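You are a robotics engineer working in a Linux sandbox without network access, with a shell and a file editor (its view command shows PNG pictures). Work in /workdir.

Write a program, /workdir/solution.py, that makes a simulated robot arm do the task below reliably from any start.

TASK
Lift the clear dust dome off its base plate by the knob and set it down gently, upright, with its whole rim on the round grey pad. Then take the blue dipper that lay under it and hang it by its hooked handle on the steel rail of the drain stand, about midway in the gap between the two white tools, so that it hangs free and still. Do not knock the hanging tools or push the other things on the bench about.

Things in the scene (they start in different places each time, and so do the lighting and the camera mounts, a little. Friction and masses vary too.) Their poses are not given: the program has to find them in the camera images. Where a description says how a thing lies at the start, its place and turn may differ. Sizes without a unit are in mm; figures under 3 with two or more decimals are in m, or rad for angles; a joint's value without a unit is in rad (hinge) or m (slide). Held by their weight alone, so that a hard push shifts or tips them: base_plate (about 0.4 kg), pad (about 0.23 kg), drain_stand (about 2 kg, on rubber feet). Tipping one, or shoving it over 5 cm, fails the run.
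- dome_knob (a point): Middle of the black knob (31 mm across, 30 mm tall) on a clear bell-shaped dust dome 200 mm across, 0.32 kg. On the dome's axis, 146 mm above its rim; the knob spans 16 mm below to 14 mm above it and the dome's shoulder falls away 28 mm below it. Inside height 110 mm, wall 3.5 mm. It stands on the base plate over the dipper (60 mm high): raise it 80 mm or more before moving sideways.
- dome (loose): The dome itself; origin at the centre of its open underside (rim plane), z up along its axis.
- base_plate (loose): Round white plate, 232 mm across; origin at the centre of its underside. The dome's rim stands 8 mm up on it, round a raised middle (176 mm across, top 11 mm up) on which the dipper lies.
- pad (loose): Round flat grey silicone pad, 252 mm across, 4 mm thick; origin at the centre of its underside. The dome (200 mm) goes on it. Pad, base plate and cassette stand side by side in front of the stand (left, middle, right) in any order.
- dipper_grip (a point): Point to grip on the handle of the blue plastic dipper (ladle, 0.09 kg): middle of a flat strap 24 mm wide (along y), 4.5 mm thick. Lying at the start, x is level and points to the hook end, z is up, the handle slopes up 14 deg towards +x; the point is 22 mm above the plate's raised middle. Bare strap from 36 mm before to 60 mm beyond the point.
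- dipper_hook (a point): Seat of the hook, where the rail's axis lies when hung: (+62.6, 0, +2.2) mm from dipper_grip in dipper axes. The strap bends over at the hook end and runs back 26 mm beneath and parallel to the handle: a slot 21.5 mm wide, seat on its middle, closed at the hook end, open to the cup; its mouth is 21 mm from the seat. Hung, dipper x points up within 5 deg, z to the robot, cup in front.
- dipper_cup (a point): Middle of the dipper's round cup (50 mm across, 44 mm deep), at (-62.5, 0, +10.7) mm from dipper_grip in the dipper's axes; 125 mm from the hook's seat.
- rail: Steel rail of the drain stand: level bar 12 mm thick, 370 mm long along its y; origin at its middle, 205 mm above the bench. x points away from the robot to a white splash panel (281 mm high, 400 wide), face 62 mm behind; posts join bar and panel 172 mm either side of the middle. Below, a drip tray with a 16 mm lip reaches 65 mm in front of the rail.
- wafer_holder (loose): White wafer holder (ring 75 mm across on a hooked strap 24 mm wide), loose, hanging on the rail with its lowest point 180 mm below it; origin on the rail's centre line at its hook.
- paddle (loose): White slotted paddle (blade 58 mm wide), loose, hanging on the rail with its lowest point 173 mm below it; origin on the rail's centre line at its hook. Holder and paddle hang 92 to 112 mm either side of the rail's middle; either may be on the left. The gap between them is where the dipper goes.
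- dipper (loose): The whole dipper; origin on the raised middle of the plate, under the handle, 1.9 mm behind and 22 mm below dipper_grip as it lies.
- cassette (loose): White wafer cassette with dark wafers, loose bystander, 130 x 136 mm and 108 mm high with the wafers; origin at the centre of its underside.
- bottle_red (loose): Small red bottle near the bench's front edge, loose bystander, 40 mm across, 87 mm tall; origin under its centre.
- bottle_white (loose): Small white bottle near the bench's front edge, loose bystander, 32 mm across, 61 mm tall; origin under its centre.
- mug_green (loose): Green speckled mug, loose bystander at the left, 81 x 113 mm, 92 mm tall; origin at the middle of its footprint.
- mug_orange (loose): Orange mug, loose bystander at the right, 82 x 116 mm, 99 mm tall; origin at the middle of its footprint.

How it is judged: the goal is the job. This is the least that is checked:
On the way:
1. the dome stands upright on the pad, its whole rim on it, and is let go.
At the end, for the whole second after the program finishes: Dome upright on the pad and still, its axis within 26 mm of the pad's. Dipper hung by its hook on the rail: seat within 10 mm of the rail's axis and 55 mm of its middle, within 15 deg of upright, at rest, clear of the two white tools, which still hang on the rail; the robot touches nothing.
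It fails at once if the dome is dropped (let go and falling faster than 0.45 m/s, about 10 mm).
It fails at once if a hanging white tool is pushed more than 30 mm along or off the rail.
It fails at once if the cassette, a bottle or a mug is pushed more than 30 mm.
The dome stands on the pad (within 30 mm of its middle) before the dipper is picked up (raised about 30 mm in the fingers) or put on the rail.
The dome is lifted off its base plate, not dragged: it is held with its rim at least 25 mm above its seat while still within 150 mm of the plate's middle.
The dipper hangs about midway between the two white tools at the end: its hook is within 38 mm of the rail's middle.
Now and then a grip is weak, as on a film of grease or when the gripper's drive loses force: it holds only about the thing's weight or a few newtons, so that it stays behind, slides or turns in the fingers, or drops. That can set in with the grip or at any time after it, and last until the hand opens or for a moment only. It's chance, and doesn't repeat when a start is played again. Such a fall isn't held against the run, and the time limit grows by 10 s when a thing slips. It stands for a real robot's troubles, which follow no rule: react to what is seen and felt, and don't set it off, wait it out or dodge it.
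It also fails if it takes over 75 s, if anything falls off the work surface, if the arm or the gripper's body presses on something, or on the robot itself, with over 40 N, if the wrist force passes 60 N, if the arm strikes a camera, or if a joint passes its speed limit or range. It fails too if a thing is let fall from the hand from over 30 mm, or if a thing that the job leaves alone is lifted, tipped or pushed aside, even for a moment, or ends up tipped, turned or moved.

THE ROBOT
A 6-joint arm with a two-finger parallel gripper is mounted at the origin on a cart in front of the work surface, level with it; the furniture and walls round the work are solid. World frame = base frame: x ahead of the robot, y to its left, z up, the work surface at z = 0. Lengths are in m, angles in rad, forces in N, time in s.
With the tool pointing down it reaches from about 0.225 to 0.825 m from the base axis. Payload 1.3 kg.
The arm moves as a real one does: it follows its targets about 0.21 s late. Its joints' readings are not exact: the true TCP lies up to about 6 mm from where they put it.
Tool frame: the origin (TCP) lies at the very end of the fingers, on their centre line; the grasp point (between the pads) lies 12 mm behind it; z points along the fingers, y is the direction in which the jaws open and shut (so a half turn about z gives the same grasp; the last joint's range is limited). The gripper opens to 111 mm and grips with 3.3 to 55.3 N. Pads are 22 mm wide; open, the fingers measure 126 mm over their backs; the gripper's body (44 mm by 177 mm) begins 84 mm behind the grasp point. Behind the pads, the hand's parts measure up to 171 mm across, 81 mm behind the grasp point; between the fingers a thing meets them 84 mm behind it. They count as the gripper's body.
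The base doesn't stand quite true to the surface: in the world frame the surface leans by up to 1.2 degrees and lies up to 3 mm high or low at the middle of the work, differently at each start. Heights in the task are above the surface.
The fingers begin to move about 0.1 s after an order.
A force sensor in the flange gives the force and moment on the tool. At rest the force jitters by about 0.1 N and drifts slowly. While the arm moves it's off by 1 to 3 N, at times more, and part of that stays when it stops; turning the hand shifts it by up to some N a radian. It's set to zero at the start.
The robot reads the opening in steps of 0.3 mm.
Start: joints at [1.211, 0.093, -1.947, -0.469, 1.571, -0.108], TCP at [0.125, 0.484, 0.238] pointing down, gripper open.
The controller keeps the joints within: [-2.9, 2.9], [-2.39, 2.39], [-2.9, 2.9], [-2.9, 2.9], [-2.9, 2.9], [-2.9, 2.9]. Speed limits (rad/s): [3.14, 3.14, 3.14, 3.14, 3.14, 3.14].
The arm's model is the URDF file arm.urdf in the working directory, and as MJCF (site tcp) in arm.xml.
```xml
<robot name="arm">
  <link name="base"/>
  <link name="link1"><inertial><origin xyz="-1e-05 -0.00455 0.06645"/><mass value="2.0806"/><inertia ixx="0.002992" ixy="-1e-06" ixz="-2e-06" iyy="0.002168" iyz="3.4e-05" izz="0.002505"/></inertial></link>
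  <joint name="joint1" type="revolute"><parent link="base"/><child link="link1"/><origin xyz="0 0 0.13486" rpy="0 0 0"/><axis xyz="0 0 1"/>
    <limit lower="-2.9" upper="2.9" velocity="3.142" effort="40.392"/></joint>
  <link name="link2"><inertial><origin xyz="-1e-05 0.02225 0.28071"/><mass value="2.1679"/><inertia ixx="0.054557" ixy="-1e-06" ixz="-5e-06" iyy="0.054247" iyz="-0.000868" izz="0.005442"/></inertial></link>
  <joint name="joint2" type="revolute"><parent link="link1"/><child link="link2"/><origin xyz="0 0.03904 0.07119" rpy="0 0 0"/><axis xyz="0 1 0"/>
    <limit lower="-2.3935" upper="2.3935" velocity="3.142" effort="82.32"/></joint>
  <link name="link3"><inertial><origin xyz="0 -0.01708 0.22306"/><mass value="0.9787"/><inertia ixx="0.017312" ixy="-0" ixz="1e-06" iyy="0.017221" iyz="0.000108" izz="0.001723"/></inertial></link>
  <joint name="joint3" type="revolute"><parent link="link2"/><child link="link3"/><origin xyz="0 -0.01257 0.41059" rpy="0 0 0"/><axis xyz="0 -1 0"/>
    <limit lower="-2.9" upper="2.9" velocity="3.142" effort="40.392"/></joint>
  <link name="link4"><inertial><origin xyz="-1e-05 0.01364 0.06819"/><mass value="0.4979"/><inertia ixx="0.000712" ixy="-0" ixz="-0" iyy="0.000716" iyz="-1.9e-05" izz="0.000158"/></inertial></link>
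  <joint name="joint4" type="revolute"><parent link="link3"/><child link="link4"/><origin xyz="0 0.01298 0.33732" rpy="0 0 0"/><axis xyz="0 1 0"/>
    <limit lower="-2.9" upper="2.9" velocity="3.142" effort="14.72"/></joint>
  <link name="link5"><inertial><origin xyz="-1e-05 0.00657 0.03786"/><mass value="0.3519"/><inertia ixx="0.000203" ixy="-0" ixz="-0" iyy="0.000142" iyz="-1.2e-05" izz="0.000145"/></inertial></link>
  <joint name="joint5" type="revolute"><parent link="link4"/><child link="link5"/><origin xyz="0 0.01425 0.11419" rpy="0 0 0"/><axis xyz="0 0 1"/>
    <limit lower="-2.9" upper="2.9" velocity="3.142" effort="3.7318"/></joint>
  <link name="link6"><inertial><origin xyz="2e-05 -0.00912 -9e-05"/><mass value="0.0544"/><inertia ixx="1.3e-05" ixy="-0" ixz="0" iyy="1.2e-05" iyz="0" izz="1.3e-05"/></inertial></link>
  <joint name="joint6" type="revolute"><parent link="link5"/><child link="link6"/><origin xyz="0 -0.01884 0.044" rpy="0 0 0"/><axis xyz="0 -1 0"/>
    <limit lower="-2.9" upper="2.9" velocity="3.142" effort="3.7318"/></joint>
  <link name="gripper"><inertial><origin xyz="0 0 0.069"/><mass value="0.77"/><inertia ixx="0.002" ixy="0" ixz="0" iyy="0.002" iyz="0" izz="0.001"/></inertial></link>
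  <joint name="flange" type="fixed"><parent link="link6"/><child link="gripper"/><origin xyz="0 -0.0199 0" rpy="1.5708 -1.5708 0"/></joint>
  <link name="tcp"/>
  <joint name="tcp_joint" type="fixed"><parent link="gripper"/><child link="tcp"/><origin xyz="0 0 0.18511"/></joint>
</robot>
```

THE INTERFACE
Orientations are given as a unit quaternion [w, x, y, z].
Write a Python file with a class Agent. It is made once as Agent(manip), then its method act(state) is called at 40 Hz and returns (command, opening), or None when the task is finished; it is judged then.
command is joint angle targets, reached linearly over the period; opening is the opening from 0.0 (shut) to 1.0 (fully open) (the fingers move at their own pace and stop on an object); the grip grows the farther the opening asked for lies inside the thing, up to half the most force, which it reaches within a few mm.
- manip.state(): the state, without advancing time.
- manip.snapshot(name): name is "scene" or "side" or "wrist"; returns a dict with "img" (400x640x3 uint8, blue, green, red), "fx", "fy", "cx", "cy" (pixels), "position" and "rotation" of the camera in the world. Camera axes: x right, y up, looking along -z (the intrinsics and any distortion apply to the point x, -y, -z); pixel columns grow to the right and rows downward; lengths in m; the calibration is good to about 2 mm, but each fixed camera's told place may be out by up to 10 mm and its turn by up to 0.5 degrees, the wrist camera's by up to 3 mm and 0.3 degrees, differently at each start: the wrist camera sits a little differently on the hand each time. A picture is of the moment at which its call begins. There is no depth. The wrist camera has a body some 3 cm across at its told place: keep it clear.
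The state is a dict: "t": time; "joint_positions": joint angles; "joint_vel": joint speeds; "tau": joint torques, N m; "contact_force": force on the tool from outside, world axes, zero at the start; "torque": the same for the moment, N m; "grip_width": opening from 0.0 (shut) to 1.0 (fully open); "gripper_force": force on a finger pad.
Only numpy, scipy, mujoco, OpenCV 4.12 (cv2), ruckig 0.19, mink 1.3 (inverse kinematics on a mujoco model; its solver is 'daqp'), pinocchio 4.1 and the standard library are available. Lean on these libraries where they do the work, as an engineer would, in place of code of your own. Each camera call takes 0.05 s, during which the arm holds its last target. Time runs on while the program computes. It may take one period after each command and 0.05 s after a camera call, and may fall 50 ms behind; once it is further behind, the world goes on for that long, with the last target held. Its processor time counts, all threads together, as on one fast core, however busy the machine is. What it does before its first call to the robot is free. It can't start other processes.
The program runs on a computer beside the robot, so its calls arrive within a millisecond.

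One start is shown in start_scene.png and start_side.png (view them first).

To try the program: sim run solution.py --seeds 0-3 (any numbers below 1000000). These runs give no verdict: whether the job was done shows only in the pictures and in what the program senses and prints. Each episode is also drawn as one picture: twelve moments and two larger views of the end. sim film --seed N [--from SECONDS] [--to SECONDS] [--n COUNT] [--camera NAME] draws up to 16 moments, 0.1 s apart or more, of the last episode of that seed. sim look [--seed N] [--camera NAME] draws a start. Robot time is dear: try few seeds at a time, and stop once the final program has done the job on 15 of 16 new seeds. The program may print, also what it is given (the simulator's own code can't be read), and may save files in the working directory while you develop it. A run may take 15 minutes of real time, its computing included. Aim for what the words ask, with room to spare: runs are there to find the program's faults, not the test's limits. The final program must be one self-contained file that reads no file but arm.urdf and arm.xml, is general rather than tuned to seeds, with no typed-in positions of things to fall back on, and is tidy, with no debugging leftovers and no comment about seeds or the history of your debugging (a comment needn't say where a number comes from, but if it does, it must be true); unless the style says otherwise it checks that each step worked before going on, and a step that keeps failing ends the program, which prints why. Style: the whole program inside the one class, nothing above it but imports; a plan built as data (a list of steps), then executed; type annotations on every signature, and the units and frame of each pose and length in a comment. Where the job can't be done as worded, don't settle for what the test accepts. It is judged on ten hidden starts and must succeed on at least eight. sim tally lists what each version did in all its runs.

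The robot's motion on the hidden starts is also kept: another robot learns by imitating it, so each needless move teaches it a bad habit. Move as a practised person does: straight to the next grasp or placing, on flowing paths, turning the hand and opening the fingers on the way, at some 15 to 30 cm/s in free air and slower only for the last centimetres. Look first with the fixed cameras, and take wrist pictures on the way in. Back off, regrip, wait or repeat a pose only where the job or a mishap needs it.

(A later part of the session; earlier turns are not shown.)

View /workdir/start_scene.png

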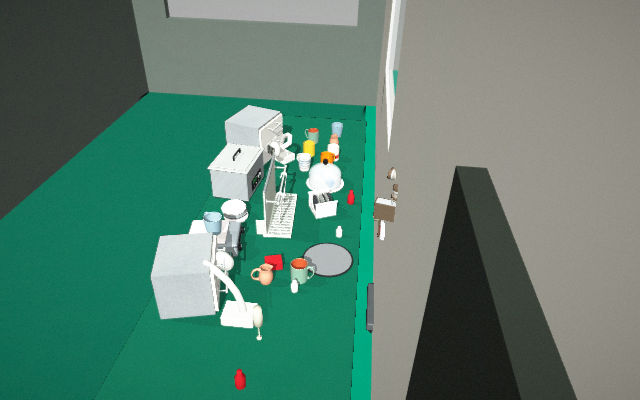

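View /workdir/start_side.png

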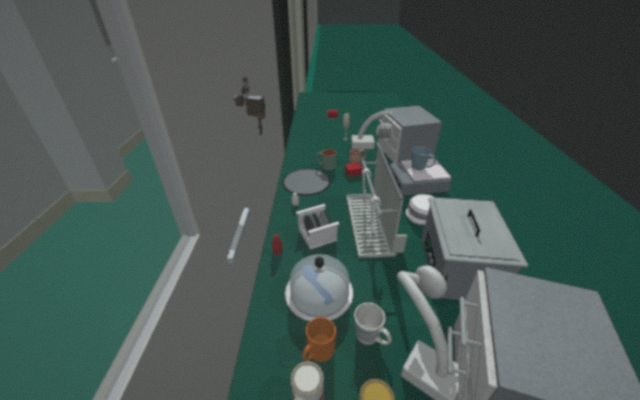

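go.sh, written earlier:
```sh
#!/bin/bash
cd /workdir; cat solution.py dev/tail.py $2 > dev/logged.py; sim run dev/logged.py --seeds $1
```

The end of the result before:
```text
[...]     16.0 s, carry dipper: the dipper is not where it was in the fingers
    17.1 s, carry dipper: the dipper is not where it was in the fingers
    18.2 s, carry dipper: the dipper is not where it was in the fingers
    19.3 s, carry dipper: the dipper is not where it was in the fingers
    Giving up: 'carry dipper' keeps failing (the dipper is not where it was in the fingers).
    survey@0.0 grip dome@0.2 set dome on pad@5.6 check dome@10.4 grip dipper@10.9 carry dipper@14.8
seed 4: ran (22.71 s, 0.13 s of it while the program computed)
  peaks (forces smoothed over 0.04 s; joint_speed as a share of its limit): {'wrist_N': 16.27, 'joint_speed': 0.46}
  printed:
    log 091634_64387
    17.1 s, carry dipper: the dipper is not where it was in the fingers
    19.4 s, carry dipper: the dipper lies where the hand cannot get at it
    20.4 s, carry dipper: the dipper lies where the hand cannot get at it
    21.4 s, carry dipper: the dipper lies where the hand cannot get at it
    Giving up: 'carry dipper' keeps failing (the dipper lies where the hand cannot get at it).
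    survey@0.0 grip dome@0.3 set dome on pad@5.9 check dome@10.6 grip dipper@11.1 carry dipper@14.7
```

```bash
cd /workdir && wc -l solution.py && sed -n 1,420p solution.py
```

```bash
cd /workdir && sed -n 420,760p solution.py
```

```bash
cd /workdir && sed -n 760,1100p solution.py
```

```bash
cd /workdir/dev && ls . logs | head -80; cat a.py; cat off.py; cat go.sh; cat tail.py; cat inj_drop.py; cat ed.py; cd ..; sim tally
```

```text
1103 solution.py
from __future__ import annotations

from collections import Counter, deque
from collections.abc import Callable, Generator
from itertools import product
from typing import Any, NamedTuple

import cv2
import mink
import mujoco
import numpy as np
import ruckig
from scipy.optimize import least_squares
from scipy.spatial.transform import Rotation


class Agent:
    """Moves the dust dome to the pad, then hangs the dipper on the rail.

    Lengths are in m, angles in rad, forces in N, times in s; everything is in the world
    frame unless a comment names another.
    A *pose* is [x, y, z, yaw, tilt, roll]; positive tilt raises the x axis.
    A *frame* is the 4x4 matrix of a pose.
    The *hand frame* lies at the grasp point, x towards the wrist camera, y along the jaws'
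    travel, z back along the fingers, so at zero tilt the fingers point straight down.
    The *handle frame* is the dipper's frame tilted so that x runs along the strap.
    Steps are generators that yield once per control period.
    """

    class Mishap(Exception):
        """A step's check failed; the message says why."""

    class Step(NamedTuple):
        name: str
        run: Callable[[], Generator]
        mend: Callable[[], Generator] | None = None  # after a mishap; returns the step to go on from

    class View(NamedTuple):
        image: np.ndarray  # blue, green, red
        lens: np.ndarray  # 3x3 intrinsics, pixels
        camera: np.ndarray  # frame of the camera: x right, y down, z ahead
        hand: np.ndarray  # frame of the hand when the picture was taken
        sweep: float  # m/s, the hand's level speed then, which blurs the picture

    PERIOD = 0.025  # s
    TRIES = 4  # mishaps in one step that end the program
    FAST = 0.26  # m/s in free air
    TURN_RATE = 1.2  # rad/s of the hand
    JOINT_RATE = 2.4  # rad/s, cap on the joint targets

    STROKE = 0.111  # m between the open pads
    OPEN = 0.056  # m between the pads round the knob or the strap
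    FIRM = 18.0  # N on a pad in a sound grip, at least
    TIP = 0.012  # m from the grasp point to the TCP
    PAD_HALF = 0.011  # m, half the width of a finger pad

    KNOB_HEIGHT = 0.146  # m above the dome's rim
    KNOB_WIDTH = 0.030  # m between the pads when gripped
    KNOB_BITE = 0.002  # m by which the grasp point lies below the knob's middle
    PLATE_HEIGHT = 0.011  # m above the bench: the plate's raised middle
    SEAT_HEIGHT = 0.008  # m above the bench: the dome's rim on the plate
    CARRY_HEIGHT = 0.135  # m above the bench: the carried rim, clear of the cassette
    PAD_RADIUS, PAD_HEIGHT = 0.126, 0.004  # m
    BENCH_SLOPE = 0.021  # rad, at most

    RAIL_HEIGHT, RAIL_RADIUS = 0.205, 0.006  # m
    TRAY_FRONT, TRAY_HALF, TRAY_HEIGHT = 0.065, 0.200, 0.016  # m before the rail, along it, up

    STRAP_WIDTH = 0.024  # m
    STRAP_SLOPE = np.radians(14)  # of the handle frame in the dipper's frame
    LYING_HEIGHT = 0.033  # m above the bench: dipper_grip on the plate
    HEADINGS = np.radians(np.arange(-180, 180, 3))  # tried for the lying dipper
    CUP, CUP_DEPTH = (-0.059, 0.0, 0.0257), 0.042  # m: its middle in the handle frame; from base to rim
    HEEL = (-0.075, 0.0, -0.021)  # m, in the dipper's frame: where the cup end rests
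    GRASP_TILT = np.radians(-24)  # of the hand; more would bring the camera down to the cassette
    PLUMB = np.radians(91.5)  # tilt of the freely hanging dipper
    # Where the rail's axis passes as the hook goes on, in the handle frame (m):
    # behind the lip, in the slot's mouth, on the seat.
    BEHIND, MOUTH, SEAT = (0.012, 0.0, -0.048), (0.025, 0.0, -0.0145), (0.0605, 0.0, -0.013)

    def __init__(self, manip: Any) -> None:
        cv2.setNumThreads(1)
        self.manip = manip
        self.arm = mink.Configuration(mujoco.MjModel.from_xml_path("arm.xml"))
        self.tcp_task = mink.FrameTask("tcp", "site", position_cost=1.0, orientation_cost=0.3)
        self.hand_to_tcp = self.frame([0, 0, -self.TIP, 0, 0, np.pi])
        self.knob_shape = [self.lathe([(-0.0155, 0.0105), (-0.010, 0.015), (0.0095, 0.015), (0.014, 0.010)])]
        self.dipper_shape = self.model_dipper()

        self.state: dict[str, Any] = {}
        self.forces: deque[np.ndarray] = deque(maxlen=16)  # N, the latest wrist readings
        self.joints = np.zeros(6)  # rad, the last targets
        self.sent_at = 0.0  # s
        self.pictured_at = 0.0  # s
        self.lead = 0.0  # s by which the next target runs ahead
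        self.opening = self.OPEN  # m
        self.goal = np.zeros(6)  # hand pose at which all strokes under way will end
        self.strokes: list[tuple[float, ruckig.Trajectory, np.ndarray]] = []  # start, profile, pose change

        self.knob = np.zeros(3)  # m, middle of the knob
        self.knob_depths: list[float] = []  # m, z in the hand frame of the held knob, picture by picture
        self.dome_moved = False
        self.plate = np.zeros(3)  # m, middle of the plate's underside
        self.pad = np.zeros(3)  # m, middle of the pad's top
        self.pad_guess = np.zeros(3)  # m, the same as the fixed cameras see it
        self.pad_votes: np.ndarray | float = 0.0  # the wrist pictures' evidence round pad_guess
        self.rail = np.eye(4)  # frame of the rail
        self.dipper = np.eye(4)  # frame of the dipper, at dipper_grip
        self.heading_votes = np.zeros(len(self.HEADINGS))
        self.held = np.eye(4)  # frame of the gripped dipper in the hand frame
        self.grasp_tilt = self.GRASP_TILT  # rad, of the hand at the lying dipper
        self.hang_tilt = 0.0  # rad, of the hand at the rail
        self.seen = dict.fromkeys(("knob", "dipper", "tray", "rail"), -np.inf)  # s, last measured from the wrist

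        self.plan = [
            self.Step("survey", self.survey),
            self.Step("grip dome", self.grip_dome, self.mend_knob),
            self.Step("set dome on pad", self.set_dome, self.mend_dome),
            self.Step("check dome", self.check_dome, self.mend_knob),
            self.Step("grip dipper", self.grip_dipper, self.mend_lying),
            self.Step("carry dipper", self.carry_dipper, self.mend_carry),
            self.Step("hook dipper", self.hook_dipper, self.mend_hook),
            self.Step("let dipper hang", self.let_hang, self.mend_hang),
            self.Step("check dipper", self.check_dipper, self.mend_lying),
        ]
        self.program = self.execute()

    # ---- Execution ----

    def act(self, state: dict[str, Any]) -> tuple[np.ndarray, float] | None:
        if not self.state:
            self.joints = np.array(state["joint_positions"])
            self.goal = self.pose(self.hand_at(self.joints))
        self.state = state
        self.forces.append(np.array(state["contact_force"]))
        self.lead = 0.0
        try:
            next(self.program)
        except StopIteration:
            return None
        due = self.now() + self.PERIOD + self.lead
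        change = self.solve(self.goal - self.remaining(due), self.joints) - self.joints
        allowed = self.JOINT_RATE * np.clip(due - self.sent_at, self.PERIOD, 3 * self.PERIOD)
        self.joints = self.joints + change * allowed / max(allowed, np.abs(change).max())
        self.sent_at = due
        return self.joints, self.opening / self.STROKE

    def execute(self) -> Generator:
        names = [step.name for step in self.plan]
        mishaps: Counter[str] = Counter()
        index, mending = 0, False
        while index < len(self.plan):
            step = self.plan[index]
            try:
                if mending:
                    index, mending = names.index((yield from step.mend())), False
                else:
                    yield from step.run()
                    index += 1
            except self.Mishap as why:
                self.halt()
                mishaps[step.name] += 1
                mending = step.mend is not None
                print(f"{self.now():.1f} s, {step.name}: {why}")
                if mishaps[step.name] >= self.TRIES:
                    print(f"Giving up: '{step.name}' keeps failing ({why}).")
                    return
        print(f"Done after {self.now():.1f} s.")

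    # ---- Steps ----

    def survey(self) -> Generator:
        """Finds knob, pad and stand roughly with the fixed cameras."""
        views = [self.snapshot("scene"), self.snapshot("side")]
        self.knob = self.find_knob(views)
        self.plate = self.knob - [0, 0, self.KNOB_HEIGHT + self.SEAT_HEIGHT]
        self.pad = self.pad_guess = self.find_pad(views)
        self.rail = self.find_stand(views)
        yield

    def grip_dome(self) -> Generator:
        yaw = np.arctan2(self.knob[1], self.knob[0])

        def above(height: float) -> Callable[[], np.ndarray]:
            return lambda: np.r_[self.knob + [0, 0, height], yaw, 0, 0]

        self.opening = self.OPEN
        yield from self.travel(above(0.08), self.FAST, 0.06, self.watch_dome)
        yield from self.ensure_seen("knob", self.watch_dome)
        yield from self.travel(above(0.025), 0.15, 0.025, self.watch_dome)
        yield from self.travel(above(-self.KNOB_BITE), 0.06, 0.0, self.watch_dome, self.bump_guard(12.0))
        yield from self.close_on("knob", self.KNOB_WIDTH)

    def set_dome(self) -> Generator:
        start = self.goal.copy()
        yaw = np.arctan2(self.pad[1], self.pad[0])
        rest, doubt = self.knob_on_pad()
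        lift = self.CARRY_HEIGHT if np.linalg.norm(self.pad[:2] - start[:2]) > 0.05 else 0.04  # m
        self.dome_moved, self.knob_depths = True, []

        def rim_at(height: float) -> np.ndarray:
            """Hand pose with the dome's rim a height (m) over the pad."""
            slid = self.knob_depths[0] - self.knob_depths[-1] if self.knob_depths else 0.0
            return np.r_[self.pad[:2], rest + height + slid - self.KNOB_BITE, yaw, 0, 0]

        def lifted() -> np.ndarray:
            return np.r_[start[:2], rim_at(lift)[2], start[3:]]

        def holding() -> bool:
            self.knob = np.r_[self.hand()[:2, 3], rest]
            return self.check_grip("dome", self.KNOB_WIDTH)

        yield from self.travel(lifted, self.FAST, 0.4 * lift, self.watch_carry, holding)
        yield from self.travel(lambda: rim_at(lift), self.FAST, 0.06, self.watch_carry, holding)
        loaded = np.median(self.forces, axis=0)[2]  # N, with the dome's weight

        def landed() -> bool:
            return holding() or self.forces[-1][2] - loaded > 6.5

        if not (yield from self.travel(lambda: rim_at(doubt + 0.003), 0.2, 0.005, self.watch_carry, landed)):
            yield from self.travel(lambda: rim_at(-doubt - 0.004), 0.025, 0.0, guard=landed)
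        self.halt(at_hand=True)
        yield from self.let_go()

    def check_dome(self) -> Generator:
        """Lifts the hand off the knob and sees that the dome stands well inside the pad."""
        rest, doubt = self.knob_on_pad()
        yield from self.rise(rest + 0.07, 0.05)
        self.seen["knob"] = -np.inf
        yield from self.ensure_seen("knob", self.watch_knob)
        miss = np.linalg.norm(self.knob[:2] - self.pad[:2])
        if miss > 0.016 or abs(self.knob[2] - rest) > doubt + 0.008:
            raise self.Mishap(f"the dome does not stand right on the pad ({miss * 1000:.0f} mm off its middle)")

    def grip_dipper(self) -> Generator:
        def above(height: float) -> Callable[[], np.ndarray]:
            return lambda: self.strap_grasp(self.grasp_tilt) + [0, 0, height, 0, 0, 0]

        self.opening = self.OPEN
        if np.linalg.norm((above(0)() - self.goal)[[0, 1, 3]] * [1, 1, 0.1]) > 0.03:
            yield from self.travel(above(0.17), self.FAST, 0.06, self.watch_dipper)
        yield from self.travel(above(0.07), 0.22, 0.05, self.watch_dipper)
        yield from self.ensure_seen("dipper", self.watch_dipper)
        yield from self.travel(above(0.025), 0.15, 0.02, self.watch_dipper)
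        yield from self.travel(above(0.002), 0.06, 0.0, self.watch_dipper, self.bump_guard(8.0))
        yield from self.close_on("strap", self.STRAP_WIDTH)
        self.held = np.linalg.inv(self.hand()) @ self.dipper

    def carry_dipper(self) -> Generator:
        def over_rail() -> np.ndarray:
            return self.hook_pose(self.BEHIND) + [-0.02, 0, 0.07, 0, 0, 0]

        self.choose_hang_tilt()
        yield from self.rise(self.plate[2] + 0.21, 0.07, self.watch_held, self.check_hookable)
        yield from self.travel(over_rail, self.FAST, 0.045, self.watch_hook, self.check_hookable)
        yield from self.ensure_seen("rail", self.watch_hook)

    def hook_dipper(self) -> Generator:
        yield from self.travel(lambda: self.hook_pose(self.BEHIND), 0.16, 0.025, self.watch_hook, self.check_hookable)
        check_force = self.bump_guard(5.0)

        def guard() -> bool:
            return self.check_hookable() or check_force()

        yield from self.travel(lambda: self.hook_pose(self.MOUTH), 0.08, 0.003, self.watch_hook, guard)
        yield from self.travel(lambda: self.hook_pose(self.SEAT), 0.06, 0.014, guard=guard)

    def let_hang(self) -> Generator:
        """With the grip eased, lets the rail turn the dipper plumb in the fingers; then lets go."""
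        yield from self.ease_grip()
        yield from self.travel(self.plumb_pose, 0.06, 0.0, guard=self.bump_guard(6.0))
        yield from self.let_go()

    def check_dipper(self) -> Generator:
        """Draws the hand back and watches until the dipper hangs still."""
        away = self.pose(self.frame(self.plumb_pose()) @ self.shift([0, 0, 0.07]))
        yield from self.travel(lambda: away, 0.15, 0.003)
        tilts: list[float] = []
        deadline = self.now() + 6.0
        while len(tilts) < 4 or np.ptp(tilts[-4:]) > 0.008:
            tilt = yield from self.hanging_tilt((yield from self.picture()))
            if tilt is None:
                raise self.Mishap("the dipper is not on the rail")
            if self.now() > deadline:
                raise self.Mishap("the dipper keeps swinging")
            tilts.append(tilt)
            yield from self.pause(0.05)

    # ---- Mending ----

    def mend_knob(self) -> Generator:
        """Opens the hand, and asks the fixed cameras again if the wrist camera has lost the knob."""
        yield from self.let_go()
        if self.now() - self.seen["knob"] > 3.0:
            yield from self.rise(self.plate[2] + 0.25, 0.03)
            self.knob = self.find_knob([self.snapshot("scene"), self.snapshot("side")])
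        return "grip dome"

    def mend_dome(self) -> Generator:
        """Opens the hand and lets the slipped dome come to rest."""
        self.opening = self.OPEN
        self.seen["knob"] = -np.inf
        yield from self.pause(0.4)
        return "check dome" if np.linalg.norm(self.knob[:2] - self.pad[:2]) < 0.05 else "grip dome"

    def mend_carry(self) -> Generator:
        """Goes on with a shifted dipper if it can still be hooked, else lays it down for a fresh grip."""
        yield from self.pause(0.4)
        if self.has_dipper():
            yield from self.search_held()
            if self.can_hook() and self.state["gripper_force"] > self.FIRM:
                return "carry dipper"
            yield from self.lay_down()
        return (yield from self.mend_lying())

    def mend_hook(self) -> Generator:
        """Backs the hand off the rail the way it came."""
        if not self.has_dipper():
            self.opening = self.OPEN
        if self.rail_in_handle()[2] > self.BEHIND[2] + 0.02:
            yield from self.travel(lambda: self.hook_pose(self.MOUTH), 0.08, 0.004)
            yield from self.travel(lambda: self.hook_pose(self.BEHIND), 0.08, 0.004)
        return (yield from self.mend_carry())

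    def mend_hang(self) -> Generator:
        """The hook is on the rail but the dipper will not turn in the fingers: lets it swing plumb."""
        yield from self.let_go()
        return "check dipper"

    def mend_lying(self) -> Generator:
        """Finds the loose dipper and, if its strap cannot be gripped as it lies, moves it to the plate."""
        self.opening = self.OPEN
        self.seen["dipper"] = -np.inf
        yield from self.pause(0.5)
        view = yield from self.picture()
        if self.seen["rail"] > 0 and (yield from self.hanging_tilt(view)) is not None:
            return "check dipper"
        yield from self.watch_dipper(view)
        for _ in range(3):
            if self.now() - self.seen["dipper"] > 0.5:
                yield from self.find_dipper()
            for tilt in (self.GRASP_TILT, self.GRASP_TILT / 2):
                if self.is_upright() and self.has_room(self.strap_grasp(tilt)):
                    self.grasp_tilt = tilt
                    return "grip dipper"
            yield from self.fetch_by_cup()
        raise self.Mishap("the dipper will not lie upright")

    def lay_down(self) -> Generator:
        """Stands the held dipper's cup on the plate and, with the grip eased, folds the handle down."""
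        def holding() -> bool:
            return self.check_grip("dipper", self.STRAP_WIDTH)

        far = np.linalg.norm(self.goal[:2] - self.plate[:2]) > 0.07
        over = np.r_[self.plate + [0, 0, 0.31 if far else 0.19], self.goal[3], self.GRASP_TILT, 0]
        yield from self.rise(over[2], 0.03, guard=holding)
        yield from self.travel(lambda: over, self.FAST, 0.0, guard=holding)
        yield from self.search_held()

        top = self.plate[2] + self.PLATE_HEIGHT  # m, z
        slid = np.clip(np.linalg.inv(self.held)[0, 3], 0, 0.03)  # m, of the pads towards the hook
        lying = self.frame([*self.plate[:2], self.plate[2] + self.LYING_HEIGHT, over[3], 0, 0]) @ self.shift([-slid, 0, 0])

        def standing(slope: float) -> np.ndarray:
            """Hand pose with the dipper on its heel at a slope (rad)."""
            dipper = lying @ self.shift(self.HEEL) @ self.tilted(slope) @ self.shift(-np.array(self.HEEL))
            dipper[2, 3] = top - (np.vstack(self.dipper_shape) @ dipper[2, :3]).min()
            return np.r_[(dipper @ np.linalg.inv(self.held))[:3, 3], over[3:]]

        first = self.held_tilt() + self.GRASP_TILT
        yield from self.travel(lambda: standing(first) + [0, 0, 0.015, 0, 0, 0], 0.15, 0.003, guard=holding)
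        yield from self.ease_grip()
        pressed = self.touch_guard(12.0)
        for slope in np.linspace(first, 0, 6):
            if (yield from self.travel(lambda: standing(slope), 0.06, 0.004 if slope else 0.0, guard=pressed)):
                break
        self.halt(at_hand=True)
        yield from self.let_go()
        self.dipper = lying
        yield from self.rise(lying[2, 3] + 0.06, 0.01)

    def find_dipper(self) -> Generator:
        """Moves over the biggest blue thing on the bench and measures it, however it has rolled."""
        height = self.plate[2] + 0.26  # m, z of the hand: above the dome and the rail
        yield from self.rise(height, 0.005)
        views = [self.snapshot(name) for name in ("side", "scene", "wrist")]
        area, spot = max((self.blue_patch(view) for view in views), key=lambda patch: patch[0])
        if area < 0.0005:
            raise self.Mishap("cannot find the dipper")
        spot[0] = min(spot[0], self.rail[0, 3] - 0.04)
        yield from self.travel(lambda: np.r_[spot[:2], height, np.arctan2(spot[1], spot[0]), 0, 0], self.FAST, 0.0)
        yield from self.watch_fallen((yield from self.picture()))

    def fetch_by_cup(self) -> Generator:
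        """Takes the dipper by the cup's base and rim and lays it on the plate, rolling it towards upright."""
        def cup() -> np.ndarray:
            return self.dipper @ self.tilted(self.STRAP_SLOPE) @ self.shift(self.CUP)

        roll = self.pose(cup())[5]
        # Out from under the rail before lifting: a pose change.
        ahead = (np.linalg.inv(self.rail) @ self.dipper)[0]
        back = np.r_[-self.rail[:3, 0] * max((np.vstack(self.dipper_shape) @ ahead[:3]).max() + ahead[3] + 0.03, 0), 0, 0, 0]
        # The camera's side of the handle, the hand's lean to it (rad), and the roll that this grasp can undo.
        options = [(-np.sign(roll), min(abs(roll) / 2, 0.49), np.clip(roll, -1.45, 1.45)), (1, 0.0, 0.0), (-1, 0.0, 0.0)]
        for skew, (side, lean, undone) in product((0.0, 0.33), options):  # skew (rad) leans the hand away from the hook
            in_cup = self.frame([0, 0, 0, 0, 0, -roll]) @ self.frame([0, 0, 0, side * np.pi / 2, -lean, 0]) @ self.shift([0, 0, 0.005])
            grasp = self.frame([0, 0, 0, 0, 0, -roll]) @ self.frame([0, 0, 0.015 * skew, 0, skew, roll]) @ in_cup
            if self.has_room(self.pose(cup() @ grasp)) and self.has_room(self.pose(cup() @ grasp) + back + [0, 0, 0.03, 0, 0, 0]):
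                break
        else:
            raise self.Mishap("the dipper lies where the hand cannot get at it")

        def above(height: float) -> Callable[[], np.ndarray]:
            return lambda: self.pose(cup() @ grasp) + [0, 0, height, 0, 0, 0]

        self.opening = self.CUP_DEPTH + 0.03
        yield from self.travel(above(0.24), self.FAST, 0.02)
        yield from self.travel(above(0.03), 0.2, 0.02, self.watch_dipper)
        yield from self.travel(above(0.0), 0.05, 0.0, guard=self.bump_guard(6.0))
        yield from self.close_on("cup", self.CUP_DEPTH)
```

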